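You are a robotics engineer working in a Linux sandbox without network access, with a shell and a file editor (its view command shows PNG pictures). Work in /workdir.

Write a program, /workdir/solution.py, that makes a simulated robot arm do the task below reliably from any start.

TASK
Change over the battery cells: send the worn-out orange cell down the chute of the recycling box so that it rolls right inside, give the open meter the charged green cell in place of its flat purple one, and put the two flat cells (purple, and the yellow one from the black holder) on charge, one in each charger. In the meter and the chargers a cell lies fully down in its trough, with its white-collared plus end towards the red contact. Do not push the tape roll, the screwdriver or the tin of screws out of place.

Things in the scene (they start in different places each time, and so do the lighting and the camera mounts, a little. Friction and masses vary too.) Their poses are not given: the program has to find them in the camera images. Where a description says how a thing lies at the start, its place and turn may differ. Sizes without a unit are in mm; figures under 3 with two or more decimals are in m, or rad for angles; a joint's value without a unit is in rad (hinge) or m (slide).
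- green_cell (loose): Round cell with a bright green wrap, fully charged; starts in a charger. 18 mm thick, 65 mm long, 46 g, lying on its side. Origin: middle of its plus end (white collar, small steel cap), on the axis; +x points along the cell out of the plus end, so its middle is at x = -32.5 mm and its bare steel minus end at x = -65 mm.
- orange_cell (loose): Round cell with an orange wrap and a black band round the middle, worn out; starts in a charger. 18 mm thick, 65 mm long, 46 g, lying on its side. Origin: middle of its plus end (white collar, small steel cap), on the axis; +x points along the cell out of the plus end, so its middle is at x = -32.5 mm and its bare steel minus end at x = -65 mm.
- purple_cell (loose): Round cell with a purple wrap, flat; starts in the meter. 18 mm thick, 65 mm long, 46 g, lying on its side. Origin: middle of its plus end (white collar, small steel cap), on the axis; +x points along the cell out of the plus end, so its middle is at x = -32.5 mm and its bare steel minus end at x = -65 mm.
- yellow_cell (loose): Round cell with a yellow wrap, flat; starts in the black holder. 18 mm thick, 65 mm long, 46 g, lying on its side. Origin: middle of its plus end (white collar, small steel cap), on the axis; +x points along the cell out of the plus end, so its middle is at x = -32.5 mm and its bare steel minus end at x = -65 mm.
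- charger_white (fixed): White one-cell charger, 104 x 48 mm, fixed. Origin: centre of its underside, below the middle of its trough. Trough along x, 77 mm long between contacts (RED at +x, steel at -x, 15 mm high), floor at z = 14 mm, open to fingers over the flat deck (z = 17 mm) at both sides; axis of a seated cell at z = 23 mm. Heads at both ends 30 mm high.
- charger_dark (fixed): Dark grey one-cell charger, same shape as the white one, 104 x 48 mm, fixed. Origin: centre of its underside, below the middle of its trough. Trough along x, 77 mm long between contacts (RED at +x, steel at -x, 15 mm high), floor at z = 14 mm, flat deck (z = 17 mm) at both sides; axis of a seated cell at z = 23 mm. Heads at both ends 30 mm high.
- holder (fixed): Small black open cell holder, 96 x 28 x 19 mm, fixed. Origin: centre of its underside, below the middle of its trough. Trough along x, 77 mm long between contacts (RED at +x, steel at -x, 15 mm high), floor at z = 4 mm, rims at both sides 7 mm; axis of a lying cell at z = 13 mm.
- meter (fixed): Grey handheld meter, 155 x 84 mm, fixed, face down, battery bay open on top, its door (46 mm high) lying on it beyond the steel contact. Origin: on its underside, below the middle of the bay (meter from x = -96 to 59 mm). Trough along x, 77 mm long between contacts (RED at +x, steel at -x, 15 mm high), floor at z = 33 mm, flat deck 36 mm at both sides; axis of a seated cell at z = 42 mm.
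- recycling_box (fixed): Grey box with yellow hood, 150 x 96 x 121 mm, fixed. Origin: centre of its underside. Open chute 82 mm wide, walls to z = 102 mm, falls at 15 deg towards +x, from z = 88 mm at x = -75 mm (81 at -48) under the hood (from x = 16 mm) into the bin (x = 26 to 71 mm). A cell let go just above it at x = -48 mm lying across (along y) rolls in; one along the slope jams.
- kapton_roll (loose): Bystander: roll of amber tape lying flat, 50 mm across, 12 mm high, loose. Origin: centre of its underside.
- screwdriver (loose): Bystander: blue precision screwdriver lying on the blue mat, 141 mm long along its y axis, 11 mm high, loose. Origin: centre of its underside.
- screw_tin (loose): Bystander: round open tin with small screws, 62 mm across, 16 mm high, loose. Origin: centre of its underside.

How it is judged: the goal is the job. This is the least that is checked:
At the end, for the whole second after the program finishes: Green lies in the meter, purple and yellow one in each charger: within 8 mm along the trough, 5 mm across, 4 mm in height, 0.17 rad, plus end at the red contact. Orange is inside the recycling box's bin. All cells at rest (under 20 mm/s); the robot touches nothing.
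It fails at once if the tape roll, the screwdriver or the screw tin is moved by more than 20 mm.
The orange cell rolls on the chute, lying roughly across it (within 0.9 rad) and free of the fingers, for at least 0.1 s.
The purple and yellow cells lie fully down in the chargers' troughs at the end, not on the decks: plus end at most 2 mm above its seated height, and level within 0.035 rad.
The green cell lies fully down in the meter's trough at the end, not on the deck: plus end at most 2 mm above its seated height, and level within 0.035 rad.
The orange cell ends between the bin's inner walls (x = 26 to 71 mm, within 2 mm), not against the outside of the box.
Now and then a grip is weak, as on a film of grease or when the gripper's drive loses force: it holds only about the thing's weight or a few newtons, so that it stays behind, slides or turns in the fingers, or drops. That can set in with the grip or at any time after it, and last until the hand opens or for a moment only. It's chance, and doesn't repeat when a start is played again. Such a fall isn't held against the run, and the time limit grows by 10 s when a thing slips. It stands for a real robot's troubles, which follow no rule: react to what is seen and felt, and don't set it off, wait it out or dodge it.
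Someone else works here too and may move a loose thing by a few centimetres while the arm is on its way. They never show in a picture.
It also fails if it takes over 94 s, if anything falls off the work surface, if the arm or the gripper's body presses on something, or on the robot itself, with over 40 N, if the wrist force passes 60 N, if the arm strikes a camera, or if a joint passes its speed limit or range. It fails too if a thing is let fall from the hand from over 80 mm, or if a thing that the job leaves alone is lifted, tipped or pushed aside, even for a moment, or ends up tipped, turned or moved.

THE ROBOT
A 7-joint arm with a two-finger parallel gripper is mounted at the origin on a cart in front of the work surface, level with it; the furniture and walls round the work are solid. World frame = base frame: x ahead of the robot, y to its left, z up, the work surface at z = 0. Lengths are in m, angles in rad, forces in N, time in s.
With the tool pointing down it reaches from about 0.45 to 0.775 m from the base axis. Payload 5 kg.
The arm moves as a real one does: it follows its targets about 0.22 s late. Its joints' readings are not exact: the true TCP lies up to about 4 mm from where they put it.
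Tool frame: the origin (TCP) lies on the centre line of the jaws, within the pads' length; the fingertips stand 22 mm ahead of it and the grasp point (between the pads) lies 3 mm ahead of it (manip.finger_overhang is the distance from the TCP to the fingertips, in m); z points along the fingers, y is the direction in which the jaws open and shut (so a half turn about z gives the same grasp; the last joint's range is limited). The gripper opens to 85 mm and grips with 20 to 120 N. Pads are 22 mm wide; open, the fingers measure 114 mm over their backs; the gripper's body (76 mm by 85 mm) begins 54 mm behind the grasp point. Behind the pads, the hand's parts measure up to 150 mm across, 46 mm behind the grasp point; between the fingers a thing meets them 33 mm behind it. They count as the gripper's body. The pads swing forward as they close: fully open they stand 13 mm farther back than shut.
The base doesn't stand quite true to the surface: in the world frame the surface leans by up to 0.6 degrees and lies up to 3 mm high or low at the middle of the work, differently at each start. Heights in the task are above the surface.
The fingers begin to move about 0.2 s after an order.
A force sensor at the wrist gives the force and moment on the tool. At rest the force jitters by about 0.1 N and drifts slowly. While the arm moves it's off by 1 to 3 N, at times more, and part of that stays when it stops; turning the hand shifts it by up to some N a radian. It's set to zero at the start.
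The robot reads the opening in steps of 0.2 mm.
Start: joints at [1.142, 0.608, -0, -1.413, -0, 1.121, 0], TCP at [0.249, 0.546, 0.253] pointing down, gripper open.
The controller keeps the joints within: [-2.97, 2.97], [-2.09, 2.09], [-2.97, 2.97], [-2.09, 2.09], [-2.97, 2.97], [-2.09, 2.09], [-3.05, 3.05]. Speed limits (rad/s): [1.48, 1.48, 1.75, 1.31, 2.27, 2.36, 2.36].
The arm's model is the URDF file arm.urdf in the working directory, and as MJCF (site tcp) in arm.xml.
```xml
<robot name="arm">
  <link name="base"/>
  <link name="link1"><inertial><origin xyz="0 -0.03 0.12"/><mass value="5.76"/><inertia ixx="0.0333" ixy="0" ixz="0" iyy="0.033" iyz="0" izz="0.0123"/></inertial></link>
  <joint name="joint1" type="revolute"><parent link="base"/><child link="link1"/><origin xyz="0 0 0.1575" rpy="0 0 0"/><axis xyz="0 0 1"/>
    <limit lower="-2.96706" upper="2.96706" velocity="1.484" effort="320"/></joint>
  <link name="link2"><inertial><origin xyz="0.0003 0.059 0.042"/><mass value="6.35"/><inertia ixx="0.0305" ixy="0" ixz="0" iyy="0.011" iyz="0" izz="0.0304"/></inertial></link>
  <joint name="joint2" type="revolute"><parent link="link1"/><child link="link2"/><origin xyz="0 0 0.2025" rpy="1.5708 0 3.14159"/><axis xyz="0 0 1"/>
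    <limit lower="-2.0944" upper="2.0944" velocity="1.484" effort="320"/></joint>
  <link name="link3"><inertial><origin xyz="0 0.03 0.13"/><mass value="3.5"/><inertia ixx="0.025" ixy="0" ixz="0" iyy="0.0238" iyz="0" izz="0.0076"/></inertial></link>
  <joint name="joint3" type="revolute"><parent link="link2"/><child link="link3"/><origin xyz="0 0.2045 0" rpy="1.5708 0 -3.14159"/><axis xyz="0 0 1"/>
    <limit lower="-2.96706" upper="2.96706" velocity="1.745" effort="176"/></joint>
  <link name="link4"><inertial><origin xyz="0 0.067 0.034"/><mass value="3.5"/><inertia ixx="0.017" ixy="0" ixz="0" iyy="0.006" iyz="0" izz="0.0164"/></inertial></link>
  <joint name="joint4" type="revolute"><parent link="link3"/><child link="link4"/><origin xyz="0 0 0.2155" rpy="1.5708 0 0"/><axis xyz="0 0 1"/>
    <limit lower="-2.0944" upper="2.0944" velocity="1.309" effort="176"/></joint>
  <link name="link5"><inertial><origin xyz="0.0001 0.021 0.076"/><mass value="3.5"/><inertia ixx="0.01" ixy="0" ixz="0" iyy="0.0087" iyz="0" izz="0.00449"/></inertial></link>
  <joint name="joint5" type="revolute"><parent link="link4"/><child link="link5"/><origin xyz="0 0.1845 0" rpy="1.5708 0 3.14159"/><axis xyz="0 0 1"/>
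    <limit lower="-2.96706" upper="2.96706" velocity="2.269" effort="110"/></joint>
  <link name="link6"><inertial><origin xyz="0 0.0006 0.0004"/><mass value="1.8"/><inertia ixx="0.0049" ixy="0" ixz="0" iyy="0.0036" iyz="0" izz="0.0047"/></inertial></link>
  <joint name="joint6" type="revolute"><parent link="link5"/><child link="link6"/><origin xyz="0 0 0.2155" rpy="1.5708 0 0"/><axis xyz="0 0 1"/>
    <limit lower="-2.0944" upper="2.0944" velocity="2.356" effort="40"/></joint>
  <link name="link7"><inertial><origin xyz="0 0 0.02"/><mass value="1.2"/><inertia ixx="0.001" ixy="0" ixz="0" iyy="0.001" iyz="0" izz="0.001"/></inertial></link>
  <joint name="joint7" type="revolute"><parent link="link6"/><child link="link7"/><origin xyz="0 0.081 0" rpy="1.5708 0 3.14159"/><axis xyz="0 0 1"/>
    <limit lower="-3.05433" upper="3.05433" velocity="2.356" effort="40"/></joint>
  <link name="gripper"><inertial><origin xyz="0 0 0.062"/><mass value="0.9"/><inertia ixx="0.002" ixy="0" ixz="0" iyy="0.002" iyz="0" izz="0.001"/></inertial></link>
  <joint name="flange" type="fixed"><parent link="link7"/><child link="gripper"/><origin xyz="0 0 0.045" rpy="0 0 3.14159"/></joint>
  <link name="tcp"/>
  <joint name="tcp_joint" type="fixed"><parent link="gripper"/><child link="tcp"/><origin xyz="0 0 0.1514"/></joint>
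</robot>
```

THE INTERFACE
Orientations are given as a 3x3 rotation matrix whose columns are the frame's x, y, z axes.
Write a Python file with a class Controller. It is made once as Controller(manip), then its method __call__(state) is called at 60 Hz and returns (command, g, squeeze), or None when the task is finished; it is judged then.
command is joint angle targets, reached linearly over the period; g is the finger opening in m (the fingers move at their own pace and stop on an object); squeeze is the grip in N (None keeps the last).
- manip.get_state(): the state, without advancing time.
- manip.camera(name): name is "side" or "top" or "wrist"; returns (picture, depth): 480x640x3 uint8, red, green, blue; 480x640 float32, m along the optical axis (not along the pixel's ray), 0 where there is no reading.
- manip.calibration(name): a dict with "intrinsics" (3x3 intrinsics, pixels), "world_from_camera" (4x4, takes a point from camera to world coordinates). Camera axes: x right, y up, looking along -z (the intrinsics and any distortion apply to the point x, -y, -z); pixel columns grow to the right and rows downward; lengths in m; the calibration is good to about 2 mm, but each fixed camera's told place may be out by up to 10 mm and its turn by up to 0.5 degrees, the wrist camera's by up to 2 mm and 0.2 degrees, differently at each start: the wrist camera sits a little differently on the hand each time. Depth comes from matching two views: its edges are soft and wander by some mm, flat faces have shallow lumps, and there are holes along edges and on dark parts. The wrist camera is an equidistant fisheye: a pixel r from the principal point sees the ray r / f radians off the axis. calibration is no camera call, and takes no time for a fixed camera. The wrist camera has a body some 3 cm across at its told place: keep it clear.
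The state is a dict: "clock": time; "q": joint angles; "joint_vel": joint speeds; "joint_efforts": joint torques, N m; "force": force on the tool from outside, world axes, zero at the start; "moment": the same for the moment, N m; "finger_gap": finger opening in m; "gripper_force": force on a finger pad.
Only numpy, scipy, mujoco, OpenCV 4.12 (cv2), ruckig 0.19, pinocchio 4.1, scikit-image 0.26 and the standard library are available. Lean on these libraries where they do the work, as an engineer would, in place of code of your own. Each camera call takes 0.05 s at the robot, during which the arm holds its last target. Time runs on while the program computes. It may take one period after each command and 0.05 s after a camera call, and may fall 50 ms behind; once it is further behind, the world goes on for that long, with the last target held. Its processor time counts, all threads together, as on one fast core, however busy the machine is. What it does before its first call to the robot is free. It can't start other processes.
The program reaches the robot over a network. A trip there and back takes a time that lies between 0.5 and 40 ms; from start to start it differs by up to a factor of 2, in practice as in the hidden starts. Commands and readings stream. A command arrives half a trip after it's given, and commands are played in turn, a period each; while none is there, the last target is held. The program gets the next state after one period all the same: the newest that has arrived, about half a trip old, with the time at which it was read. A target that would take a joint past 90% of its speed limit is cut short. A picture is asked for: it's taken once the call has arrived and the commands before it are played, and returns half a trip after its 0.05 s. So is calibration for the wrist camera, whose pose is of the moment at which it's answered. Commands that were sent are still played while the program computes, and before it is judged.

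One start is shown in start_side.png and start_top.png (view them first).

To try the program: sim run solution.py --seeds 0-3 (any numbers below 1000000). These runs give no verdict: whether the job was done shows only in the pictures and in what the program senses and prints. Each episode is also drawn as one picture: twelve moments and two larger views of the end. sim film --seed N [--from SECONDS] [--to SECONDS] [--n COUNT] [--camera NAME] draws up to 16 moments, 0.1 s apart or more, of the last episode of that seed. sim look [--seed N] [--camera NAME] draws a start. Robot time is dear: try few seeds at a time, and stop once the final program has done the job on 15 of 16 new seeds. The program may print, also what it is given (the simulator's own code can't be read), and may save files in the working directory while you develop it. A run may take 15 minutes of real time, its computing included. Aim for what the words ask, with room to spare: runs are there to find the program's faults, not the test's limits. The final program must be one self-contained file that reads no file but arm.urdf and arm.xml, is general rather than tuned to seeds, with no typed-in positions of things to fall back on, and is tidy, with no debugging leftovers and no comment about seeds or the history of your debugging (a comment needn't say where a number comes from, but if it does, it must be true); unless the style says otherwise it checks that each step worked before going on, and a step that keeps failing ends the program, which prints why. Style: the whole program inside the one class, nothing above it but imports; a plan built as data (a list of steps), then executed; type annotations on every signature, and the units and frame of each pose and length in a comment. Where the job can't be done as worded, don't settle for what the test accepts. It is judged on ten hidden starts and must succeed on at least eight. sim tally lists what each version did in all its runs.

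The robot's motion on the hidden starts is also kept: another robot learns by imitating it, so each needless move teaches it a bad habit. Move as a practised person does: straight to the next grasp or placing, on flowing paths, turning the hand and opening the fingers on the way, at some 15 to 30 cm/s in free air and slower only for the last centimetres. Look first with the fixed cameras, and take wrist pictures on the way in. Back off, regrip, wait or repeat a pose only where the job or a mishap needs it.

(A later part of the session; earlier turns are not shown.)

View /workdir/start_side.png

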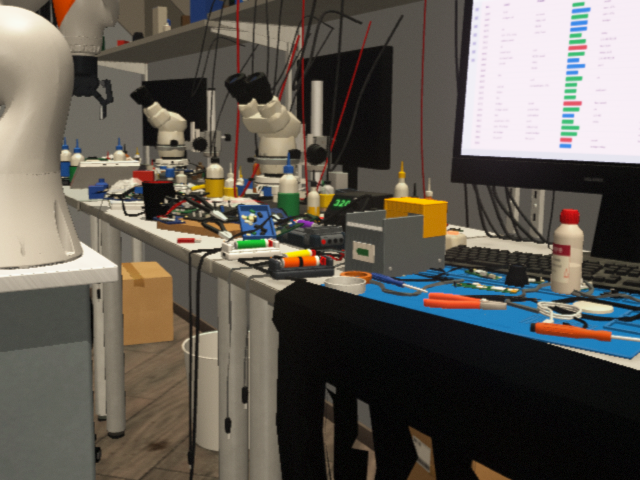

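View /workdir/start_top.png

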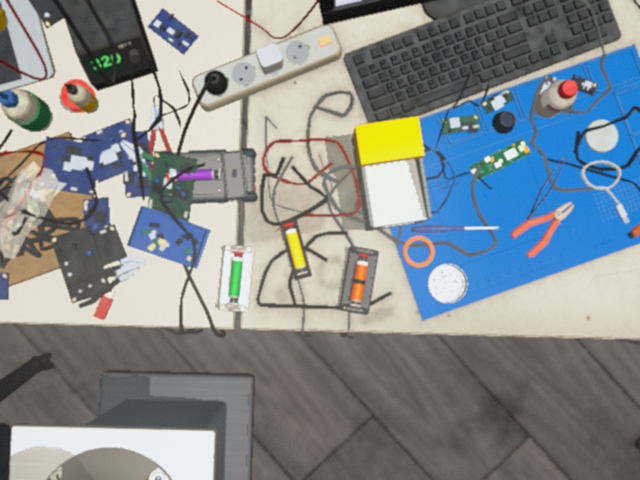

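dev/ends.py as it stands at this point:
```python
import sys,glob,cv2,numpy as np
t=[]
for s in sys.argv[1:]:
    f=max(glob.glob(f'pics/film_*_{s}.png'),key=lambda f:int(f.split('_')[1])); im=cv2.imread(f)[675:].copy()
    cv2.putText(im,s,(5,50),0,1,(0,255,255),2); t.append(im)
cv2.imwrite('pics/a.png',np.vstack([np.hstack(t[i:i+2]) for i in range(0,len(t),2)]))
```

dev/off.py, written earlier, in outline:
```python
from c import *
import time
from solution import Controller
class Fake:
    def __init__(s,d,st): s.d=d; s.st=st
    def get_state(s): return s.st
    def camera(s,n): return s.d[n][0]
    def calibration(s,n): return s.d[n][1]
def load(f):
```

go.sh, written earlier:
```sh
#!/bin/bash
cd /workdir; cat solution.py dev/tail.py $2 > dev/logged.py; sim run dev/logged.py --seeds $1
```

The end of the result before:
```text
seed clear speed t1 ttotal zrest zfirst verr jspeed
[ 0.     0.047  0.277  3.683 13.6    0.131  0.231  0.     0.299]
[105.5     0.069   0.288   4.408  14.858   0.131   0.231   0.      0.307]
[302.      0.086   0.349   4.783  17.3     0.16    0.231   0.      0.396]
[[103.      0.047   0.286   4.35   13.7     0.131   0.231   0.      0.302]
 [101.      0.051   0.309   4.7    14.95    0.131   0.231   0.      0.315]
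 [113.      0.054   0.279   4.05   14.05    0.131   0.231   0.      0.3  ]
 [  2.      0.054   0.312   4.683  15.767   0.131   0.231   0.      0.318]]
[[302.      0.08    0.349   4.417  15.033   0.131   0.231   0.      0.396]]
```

```bash
cd /workdir && sim run solution.py --seeds 302 | grep -v drawn; sim run solution.py --seeds 400-403 | grep -v drawn
```

```text
seed 302: ran (28.51 s)
  peaks (forces smoothed over 0.04 s; joint_speed as a share of its limit): {'wrist_N': 8.57, 'joint_speed': 0.69}
  printed:
    All four cells are in place.
1 run
seed 400: ran (27.88 s)
  peaks (forces smoothed over 0.04 s; joint_speed as a share of its limit): {'wrist_N': 8.93, 'joint_speed': 0.65}
  printed:
    All four cells are in place.
seed 401: ran (26.57 s)
  peaks (forces smoothed over 0.04 s; joint_speed as a share of its limit): {'wrist_N': 8.72, 'joint_speed': 0.65}
  printed:
    All four cells are in place.
seed 402: ran (27.95 s)
  peaks (forces smoothed over 0.04 s; joint_speed as a share of its limit): {'wrist_N': 9.02, 'joint_speed': 0.65}
  printed:
    All four cells are in place.
seed 403: ran (27.96 s)
  peaks (forces smoothed over 0.04 s; joint_speed as a share of its limit): {'wrist_N': 8.49, 'joint_speed': 0.72}
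  printed:
    All four cells are in place.
4 run
```

```bash
cd /workdir && sim run solution.py --seeds 404-407 | grep -v drawn; python dev/ends.py 400 401 402 403 404 405 406 407
```

View /workdir/pics/a.png

```text
seed 404: ran (27.71 s)
  peaks (forces smoothed over 0.04 s; joint_speed as a share of its limit): {'wrist_N': 33.22, 'joint_speed': 0.66}
  printed:
    All four cells are in place.
seed 405: ran (32.32 s)
  peaks (forces smoothed over 0.04 s; joint_speed as a share of its limit): {'wrist_N': 8.51, 'joint_speed': 0.65}
  printed:
    All four cells are in place.
seed 406: ran (29.32 s)
  peaks (forces smoothed over 0.04 s; joint_speed as a share of its limit): {'wrist_N': 8.53, 'joint_speed': 0.65}
  printed:
    All four cells are in place.
seed 407: ran (30.4 s)
  peaks (forces smoothed over 0.04 s; joint_speed as a share of its limit): {'wrist_N': 8.59, 'joint_speed': 0.7}
  printed:
    At 23.5 s, yellow cell: it slipped from the fingers.
    All four cells are in place.
4 run
```

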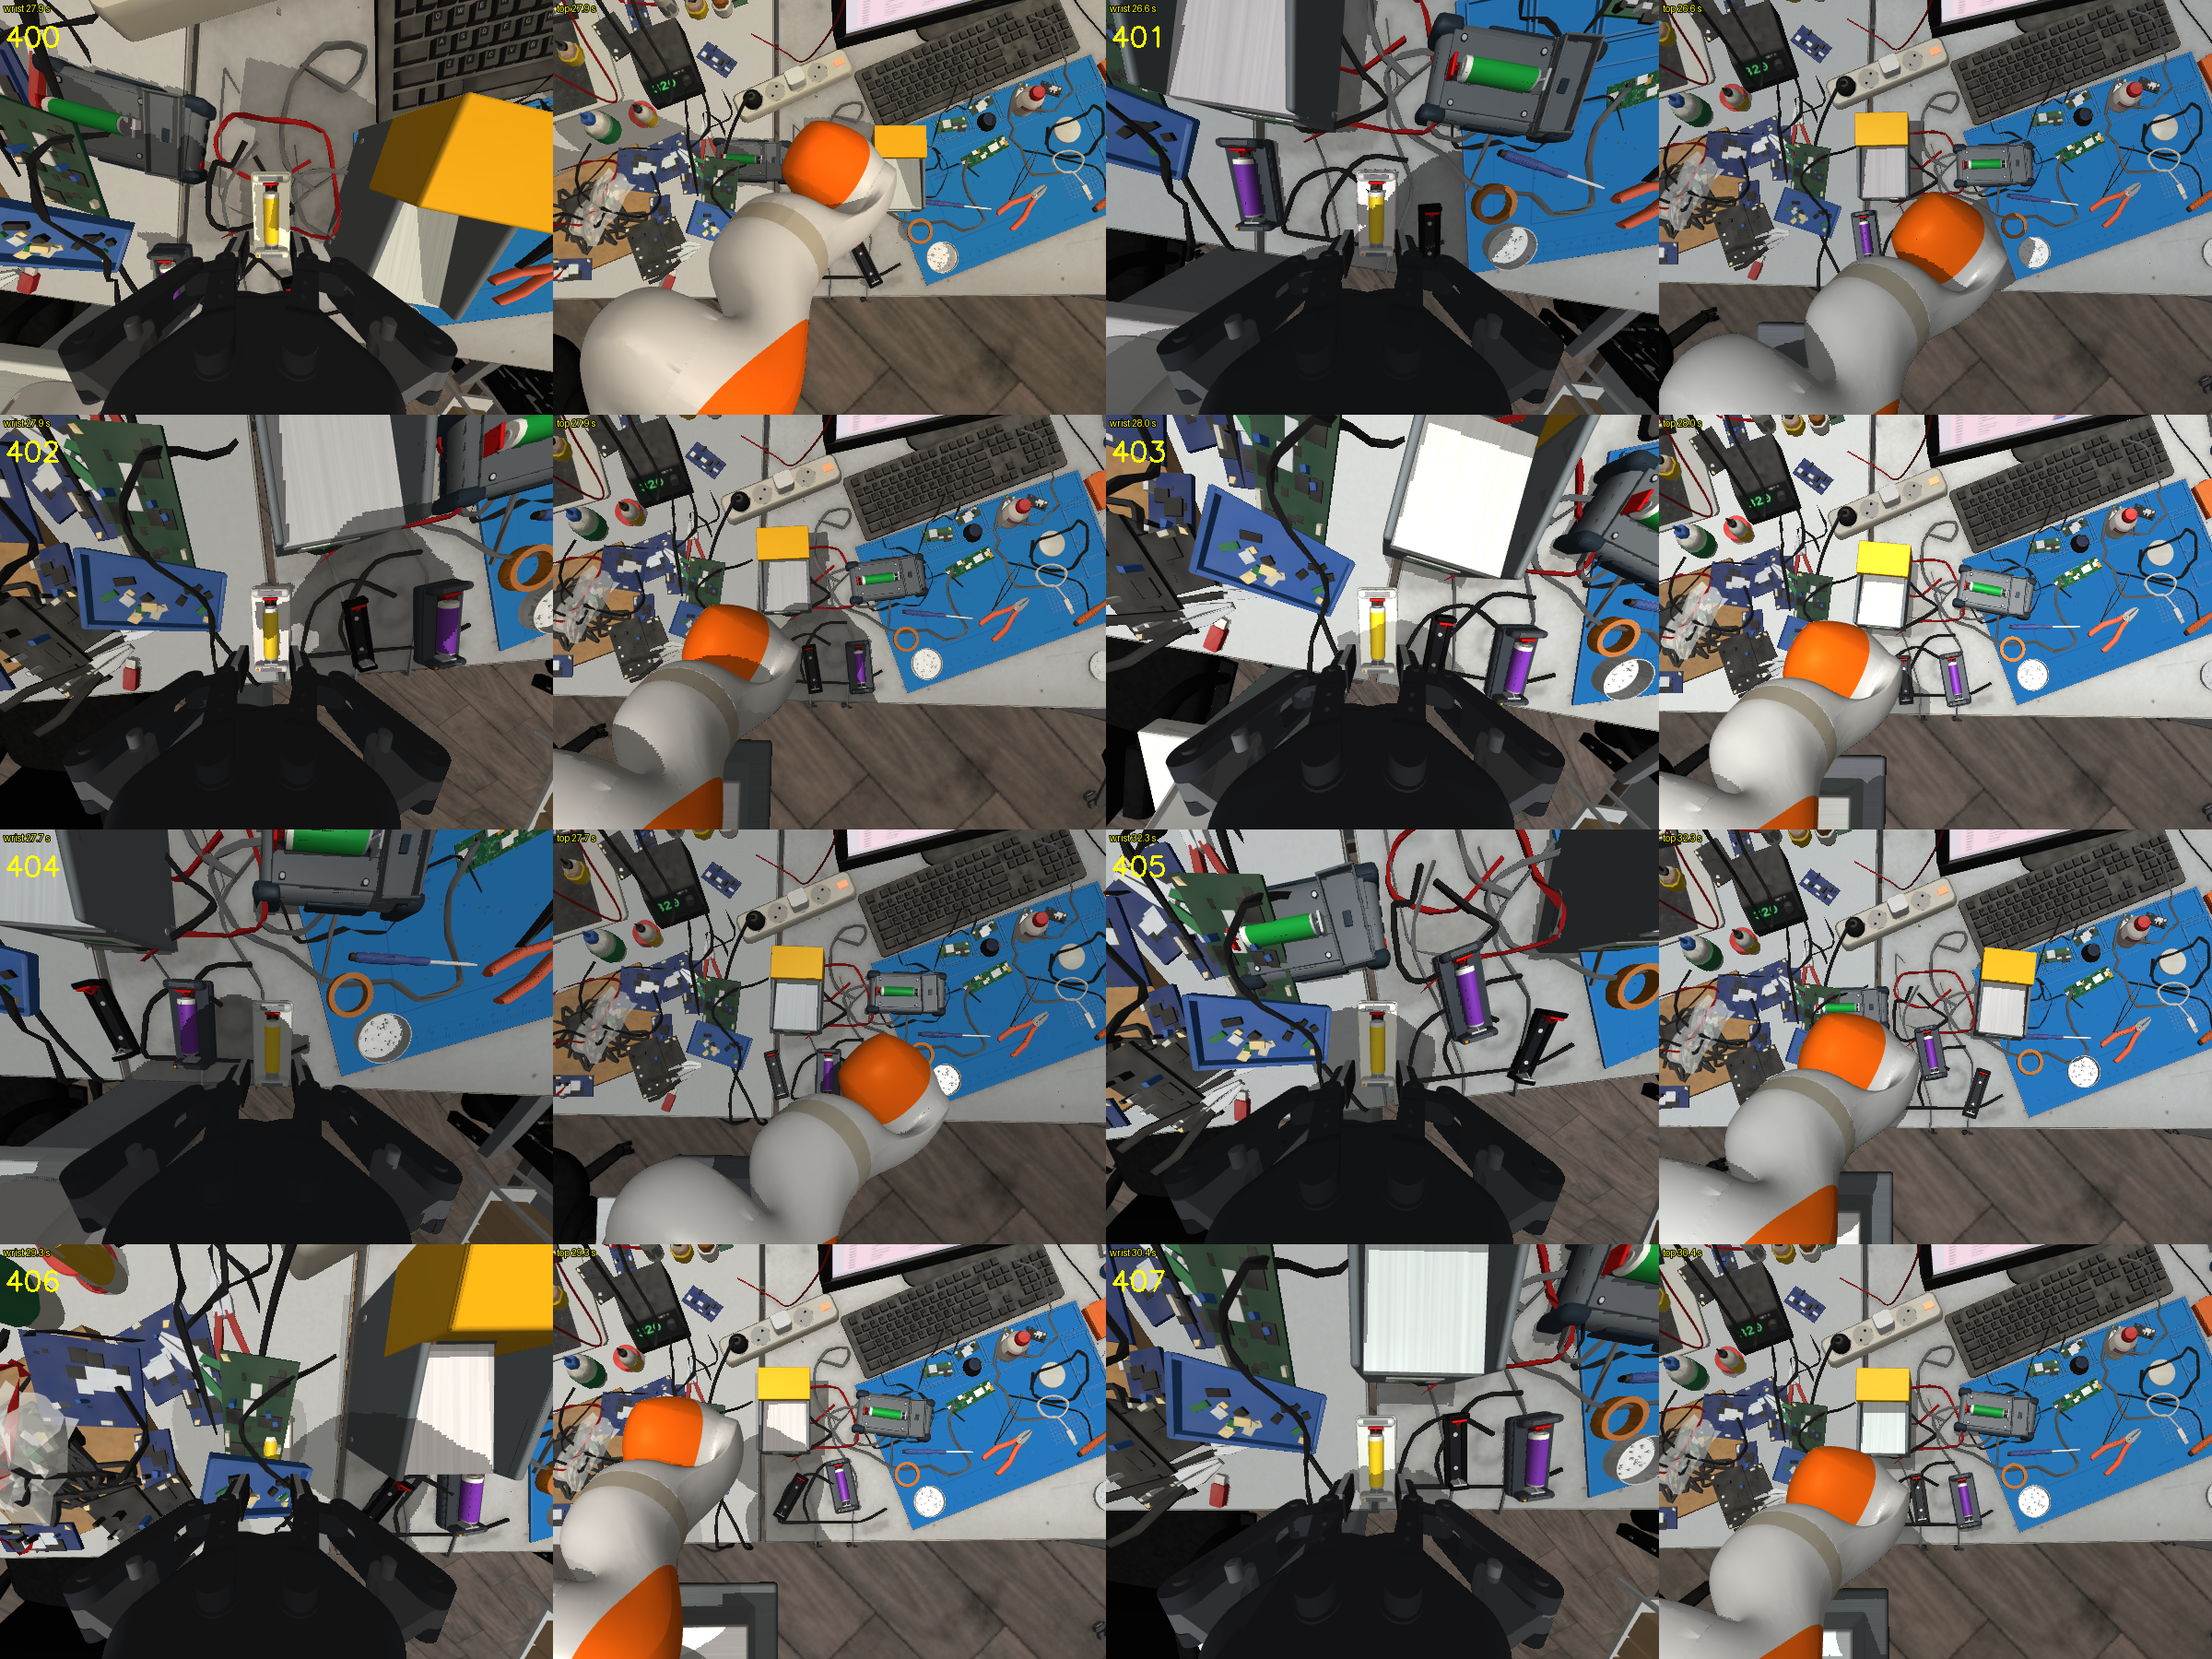

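```bash
cd /workdir && sim run solution.py --seeds 408-411 | grep -v drawn; dev/go.sh 404-405
```

```text
seed 408: ran (34.66 s)
  peaks (forces smoothed over 0.04 s; joint_speed as a share of its limit): {'wrist_N': 8.62, 'joint_speed': 0.66}
  printed:
    At 18.6 s, green cell: it slipped from the fingers.
    At 21.3 s, green cell: it slipped from the fingers.
    All four cells are in place.
seed 409: ran (27.96 s)
  peaks (forces smoothed over 0.04 s; joint_speed as a share of its limit): {'wrist_N': 8.26, 'joint_speed': 0.73}
  printed:
    All four cells are in place.
seed 410: ran (27.1 s)
  peaks (forces smoothed over 0.04 s; joint_speed as a share of its limit): {'wrist_N': 8.53, 'joint_speed': 0.65}
  printed:
    All four cells are in place.
seed 411: ran (31.84 s)
  peaks (forces smoothed over 0.04 s; joint_speed as a share of its limit): {'wrist_N': 7.52, 'joint_speed': 0.65}
  printed:
    All four cells are in place.
4 run
seed 404: ran (30.72 s, 0.24 s of it while the program computed)
  peaks (forces smoothed over 0.04 s; joint_speed as a share of its limit): {'wrist_N': 28.32, 'joint_speed': 0.66}
  printed:
    4.06 #1 orange  (398.9 -292.5 19.5 y0.002 p0.003 WE)
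    4.60 #2 orange  (398.2 -292.1 18.3 y-0.013 p0.001 WE)
    7.45 #3 orange held (0.1 0.0 -3.3 y-0.004 p-0.009 WE)
    7.45    chute [0.  0.9 1.9]
    8.93 #4 orange  None
    10.19 #5 purple  (561.5 -422.8 38.5 y1.557 p0.005 WE)
    13.13 #6 purple held (-0.4 0.2 -2.9 y-0.002 p-0.004 WE)
    13.13    seat (398.2 -292.1 18.3 y-0.013 p0.000 WE) -> (397.8 -292.1 18.3 y-0.007 p0.000 WE)
    14.55 #7 purple  (398.1 -291.8 18.0 y-0.006 p0.005 WE)
    15.49 #8 green  (376.7 -387.9 18.0 y0.036 p-0.000 -E)
    17.04 recoil 16.8/23/z14.7 16.8/23/z14.7 16.8/23/z15.0 16.8/23/z15.6 17.7/6/z16.6 17.9/2/z18.1 17.9/0/z20.3
    At 17.0 s, green cell: it slipped from the fingers.
    17.23 after z21.5/-1 z23.0/-1 z24.6/-1 z26.3/-2 z28.2/-2 z30.1/-2 z32.3/-2 z34.4/-2 z36.7/-2 z39.1/-1 z41.5/-1 z43.9/-1
    17.66 #9 green  (377.0 -387.9 18.0 y0.035 p0.008 WE)
    17.87 #10 green  (377.7 -387.9 17.9 y0.042 p0.003 WE)
    18.37 #11 green  (377.5 -387.7 18.3 y0.042 p0.006 WE)
    21.18 #12 green held (-0.3 0.2 -2.7 y-0.000 p-0.013 WE)
    21.18    seat (561.5 -422.8 38.5 y1.557 p0.000 WE) -> (561.5 -423.5 38.5 y1.558 p0.000 WE)
    22.57 #13 green  (561.5 -423.5 37.9 y1.556 p0.001 WE)
    24.37 #14 yellow  (393.6 -190.4 8.6 y0.286 p0.012 WE)
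    27.17 #15 yellow held (-0.3 0.2 -3.1 y-0.002 p-0.008 WE)
    27.17    seat (377.2 -387.9 18.0 y0.036 p0.000 -E) -> (377.6 -387.9 18.0 y0.039 p0.000 -E)
    28.59 #16 yellow  (378.1 -387.6 17.9 y0.036 p0.008 WE)
    All four cells are in place.
    /workdir/data/run_1799220882059957341
seed 405: ran (32.56 s, 0.23 s of it while the program computed)
  peaks (forces smoothed over 0.04 s; joint_speed as a share of its limit): {'wrist_N': 8.51, 'joint_speed': 0.65}
  printed:
    4.00 #1 orange  (454.8 -297.1 19.9 y0.188 p0.011 WE)
    4.85 #2 orange  (454.5 -293.3 20.2 y0.201 p0.009 WE)
    7.71 #3 orange held (-0.3 -0.1 -2.8 y-0.001 p-0.003 WE)
    7.71    chute [ 0.  -0.6  0.2]
    9.23 #4 orange  None
    11.05 #5 purple  (539.1 -119.0 39.9 y-1.552 p-0.000 -E)
    14.97 #6 purple held (-0.2 0.1 -2.7 y-0.002 p0.000 WE)
    17.57 #7 purple held (-0.2 -0.0 -2.6 y-0.005 p-0.001 WE)
    17.57    seat (454.5 -293.3 20.2 y0.201 p0.000 WE) -> (455.0 -293.2 20.2 y0.199 p0.000 WE)
    19.02 #8 purple  (454.5 -293.2 19.7 y0.202 p0.005 WE)
    19.99 #9 green  (411.3 -185.0 20.0 y-0.135 p0.004 WE)
    22.93 #10 green held (0.4 -0.1 -2.9 y0.004 p-0.003 WE)
    22.93    seat (539.1 -119.2 39.9 y1.590 p-0.000 -E) -> no contact
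    24.38 #11 green  (538.9 -118.7 39.1 y1.604 p0.002 WE)
    26.14 #12 yellow  (376.1 -381.9 8.8 y-0.316 p0.003 WE)
    28.94 #13 yellow held (0.2 -0.0 -4.5 y-0.005 p-0.006 WE)
    28.94    seat (411.3 -185.0 20.0 y-0.135 p0.000 WE) -> no contact
    30.40 #14 yellow  (411.4 -185.2 19.5 y-0.134 p0.007 WE)
    All four cells are in place.
    /workdir/data/run_1799220882052367701
seed 404 drawn, picture: /workdir/pics/film_159_404.png
seed 405 drawn, picture: /workdir/pics/film_159_405.png
2 run
```

```bash
cd /workdir && python - <<'E'
import sys; sys.path.insert(0,'dev')
from off import *
c,_=load('data/start0.pkl')
L=pickle.load(open('data/run_1799220882059957341/d.pkl','rb'))['log']
F=np.array([np.linalg.norm(a['force']) for a,_,_ in L]); i=F.argmax()
for a,m,o in L[i-16:i+14:2]: print('%.2f'%a['clock'],a['force'].round(0),'gap %.1f gf %.0f z %.1f cmd %.1f g %.1f'%(a['finger_gap']*1e3,a['gripper_force'],c._tool(a['q'])[2,3]*1e3,m[0,4]*1e3,o*1e3))
print([(round(L[j][0]['clock'],2),round(F[j])) for j in range(1,len(F)-1) if F[j]>12 and F[j]>=F[j-5:j+6].max()])
E
```

```bash
cd /workdir && sim run solution.py --seeds 412-415 | grep -v drawn; python dev/ends.py 408 409 410 411 412 413 414 415; sim tally | tail -5
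```

View /workdir/pics/a.png

```text
27.91 [-1.  1. -1.] gap 17.0 gf 15 z 20.6 cmd 16.1 g 17.0
27.94 [-0.  1. -1.] gap 17.0 gf 15 z 19.6 cmd 16.1 g 17.0
27.98 [-0.  1. -1.] gap 17.0 gf 15 z 18.8 cmd 16.1 g 36.0
28.01 [-1.  1. -1.] gap 17.0 gf 15 z 18.1 cmd 16.1 g 36.0
28.04 [-1.  1.  1.] gap 17.0 gf 15 z 17.7 cmd 16.1 g 36.0
28.07 [-3.  3. 15.] gap 17.0 gf 16 z 17.4 cmd 16.1 g 36.0
28.11 [-5.  5. 23.] gap 17.0 gf 17 z 17.3 cmd 16.1 g 36.0
28.14 [-6.  6. 29.] gap 17.0 gf 17 z 17.2 cmd 16.1 g 36.0
28.18 [-7.  6. 32.] gap 17.0 gf 17 z 17.1 cmd 16.1 g 36.0
28.21 [-1.  1. -0.] gap 20.5 gf 0 z 16.9 cmd 16.1 g 36.0
28.24 [-1.  1. -0.] gap 25.5 gf 0 z 16.6 cmd 16.4 g 36.0
28.27 [-1.  1.  0.] gap 30.4 gf 0 z 16.4 cmd 17.2 g 36.0
28.31 [-1.  1. -0.] gap 34.9 gf 0 z 16.3 cmd 18.7 g 36.0
28.34 [-1.  1. -0.] gap 35.9 gf 0 z 16.3 cmd 21.1 g 36.0
28.38 [-1.  1. -1.] gap 35.9 gf 0 z 16.5 cmd 24.3 g 36.0
[(28.18, 33)]
```

```text
seed 412: ran (31.86 s)
  peaks (forces smoothed over 0.04 s; joint_speed as a share of its limit): {'wrist_N': 8.06, 'joint_speed': 0.65}
  printed:
    At 12.9 s, purple cell: it slipped from the fingers.
    All four cells are in place.
seed 413: ran (27.79 s)
  peaks (forces smoothed over 0.04 s; joint_speed as a share of its limit): {'wrist_N': 9.11, 'joint_speed': 0.65}
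  printed:
    All four cells are in place.
seed 414: ran (26.76 s)
  peaks (forces smoothed over 0.04 s; joint_speed as a share of its limit): {'wrist_N': 9.28, 'joint_speed': 0.7}
  printed:
    All four cells are in place.
seed 415: ran (29.5 s)
  peaks (forces smoothed over 0.04 s; joint_speed as a share of its limit): {'wrist_N': 8.82, 'joint_speed': 0.65}
  printed:
    At 11.5 s, purple cell: it slipped from the fingers.
    All four cells are in place.
4 run
version 21, dev/logged.py: 1 runs, on seeds 224; peak wrist force 6 N, highest fall 30 mm, largest shift of a thing to be left alone 0 mm
version 22, dev/logged.py: 1 runs, on seeds 224; peak wrist force 8 N, highest fall 32 mm, largest shift of a thing to be left alone 0 mm
version 23, solution.py: 4 runs, on seeds 300-303; peak wrist force 52 N, highest fall 34 mm, largest shift of a thing to be left alone 0 mm
version 24, solution.py as it stands: 17 runs, on seeds 302,400-415; peak wrist force 33 N, highest fall 39 mm, largest shift of a thing to be left alone 0 mm
version 25, dev/logged.py: 2 runs, on seeds 404-405; peak wrist force 28 N, highest fall 31 mm, largest shift of a thing to be left alone 0 mm
```

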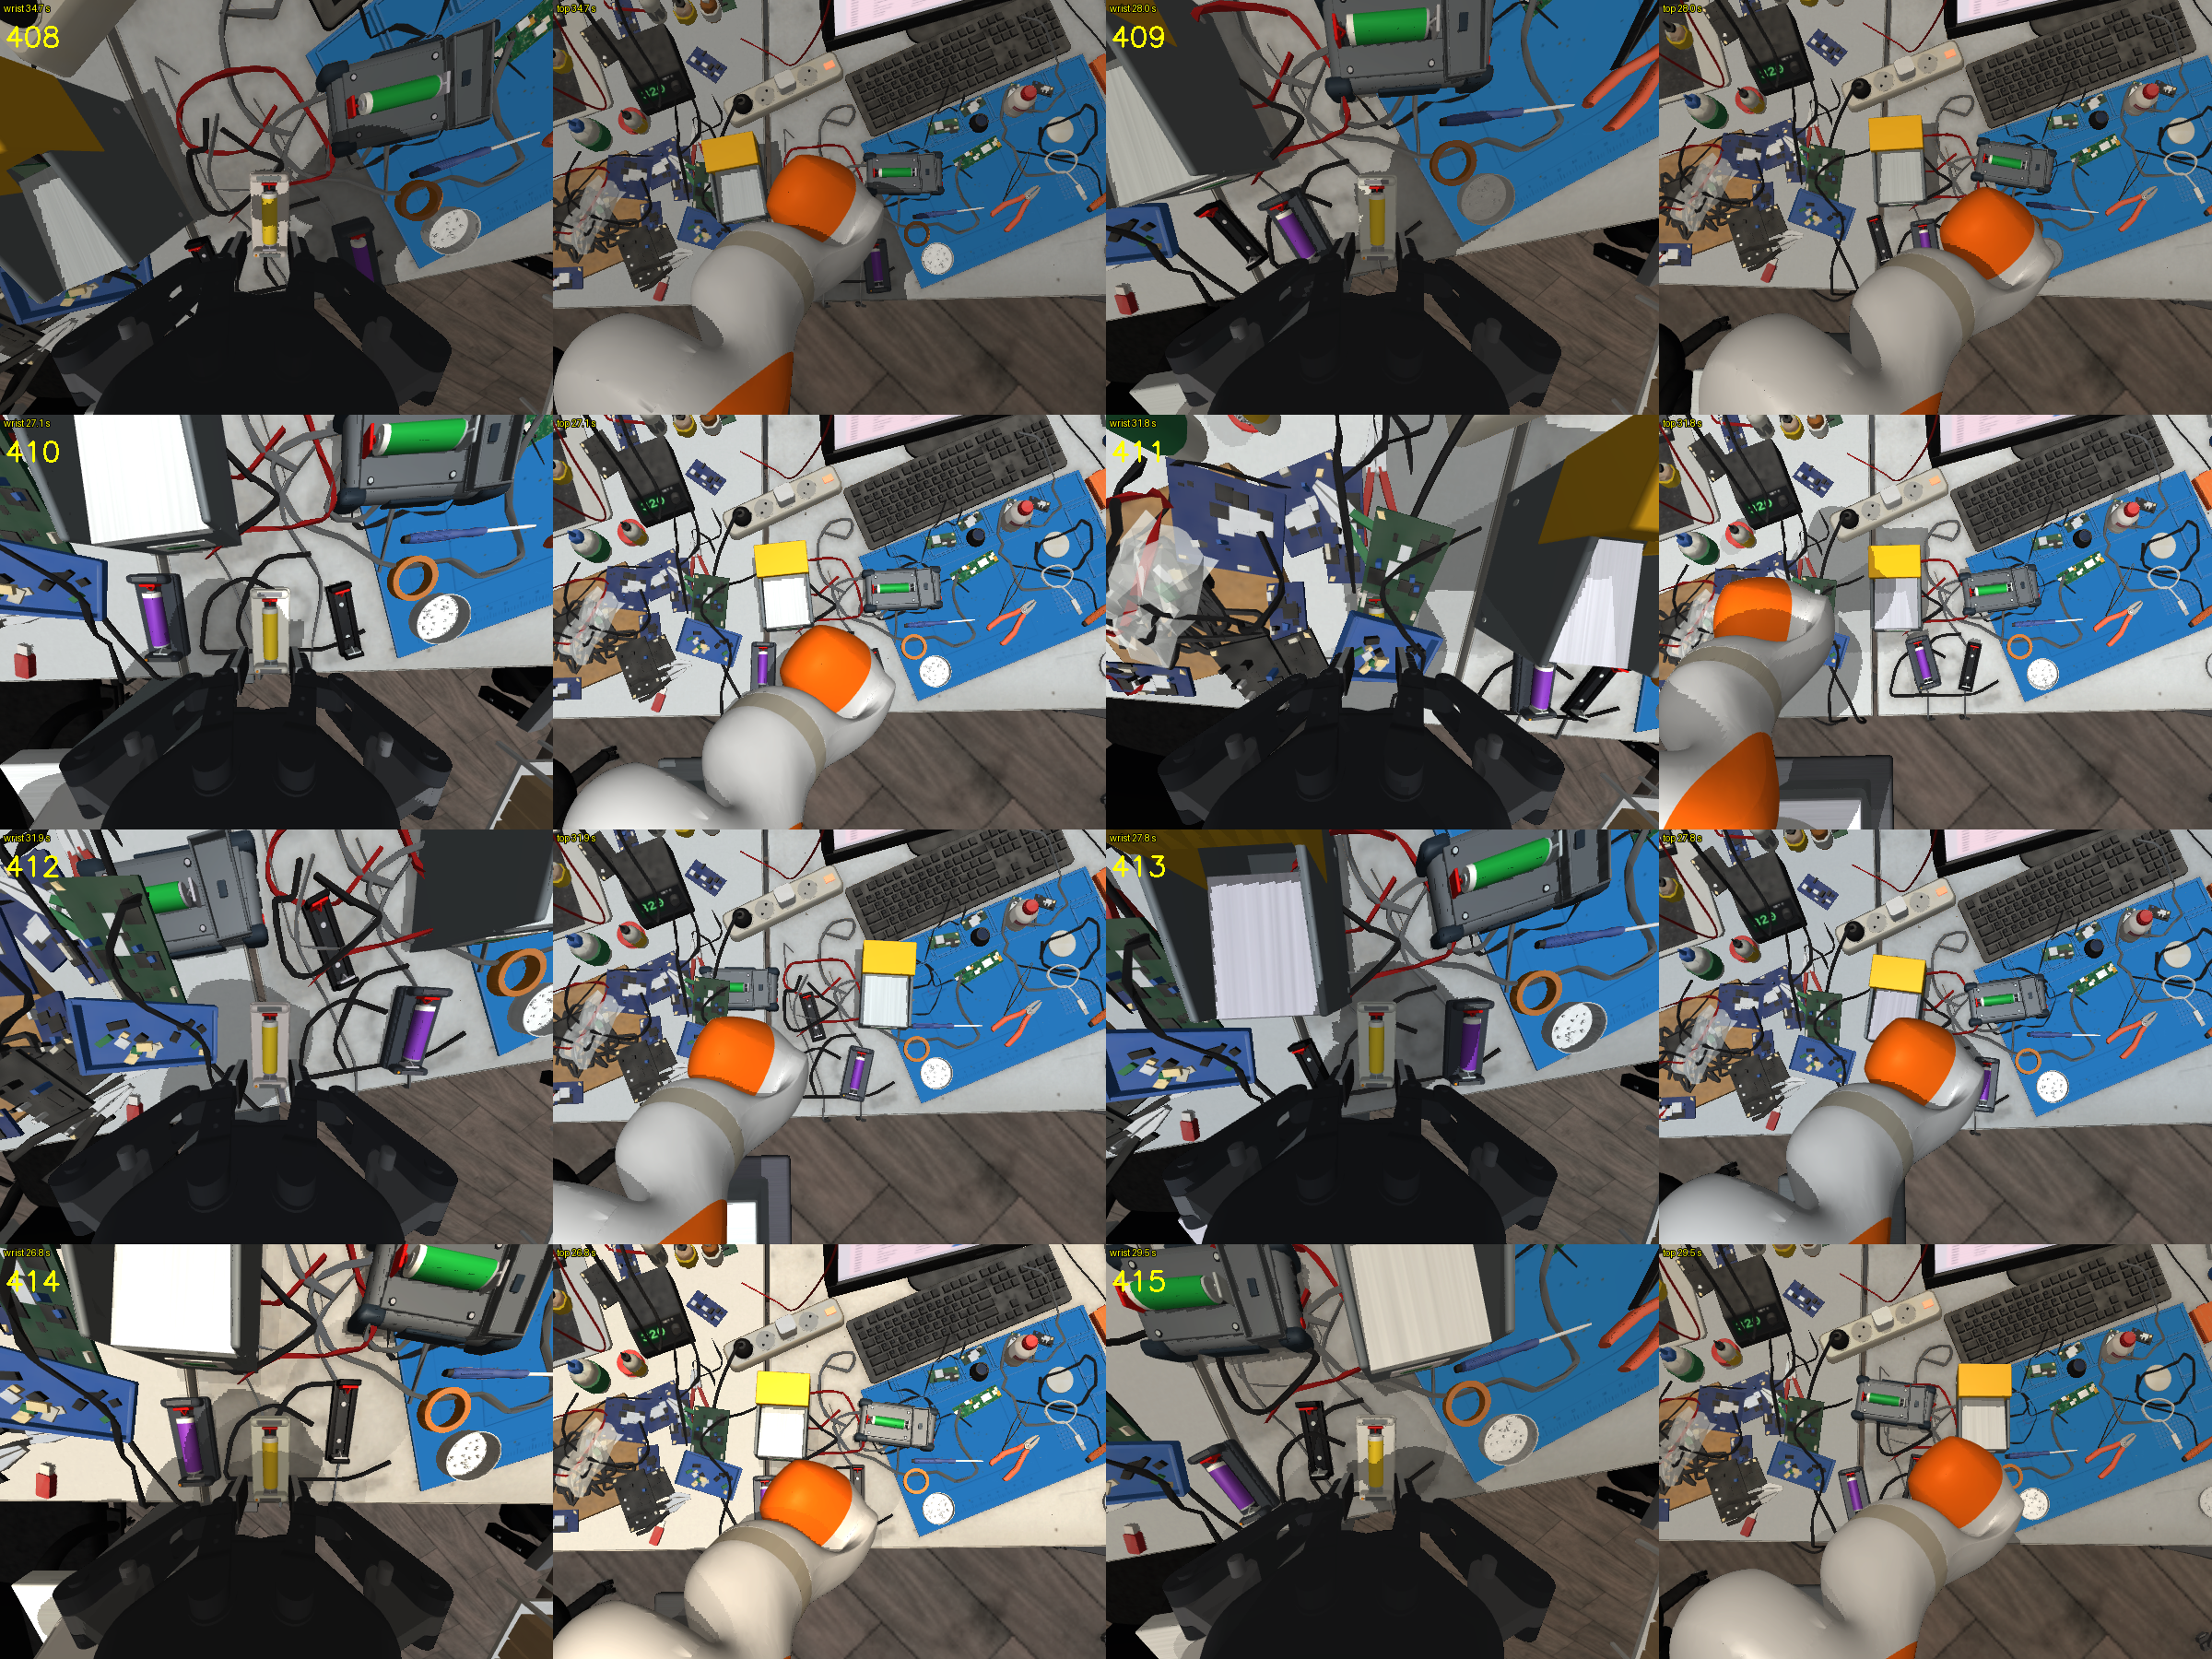

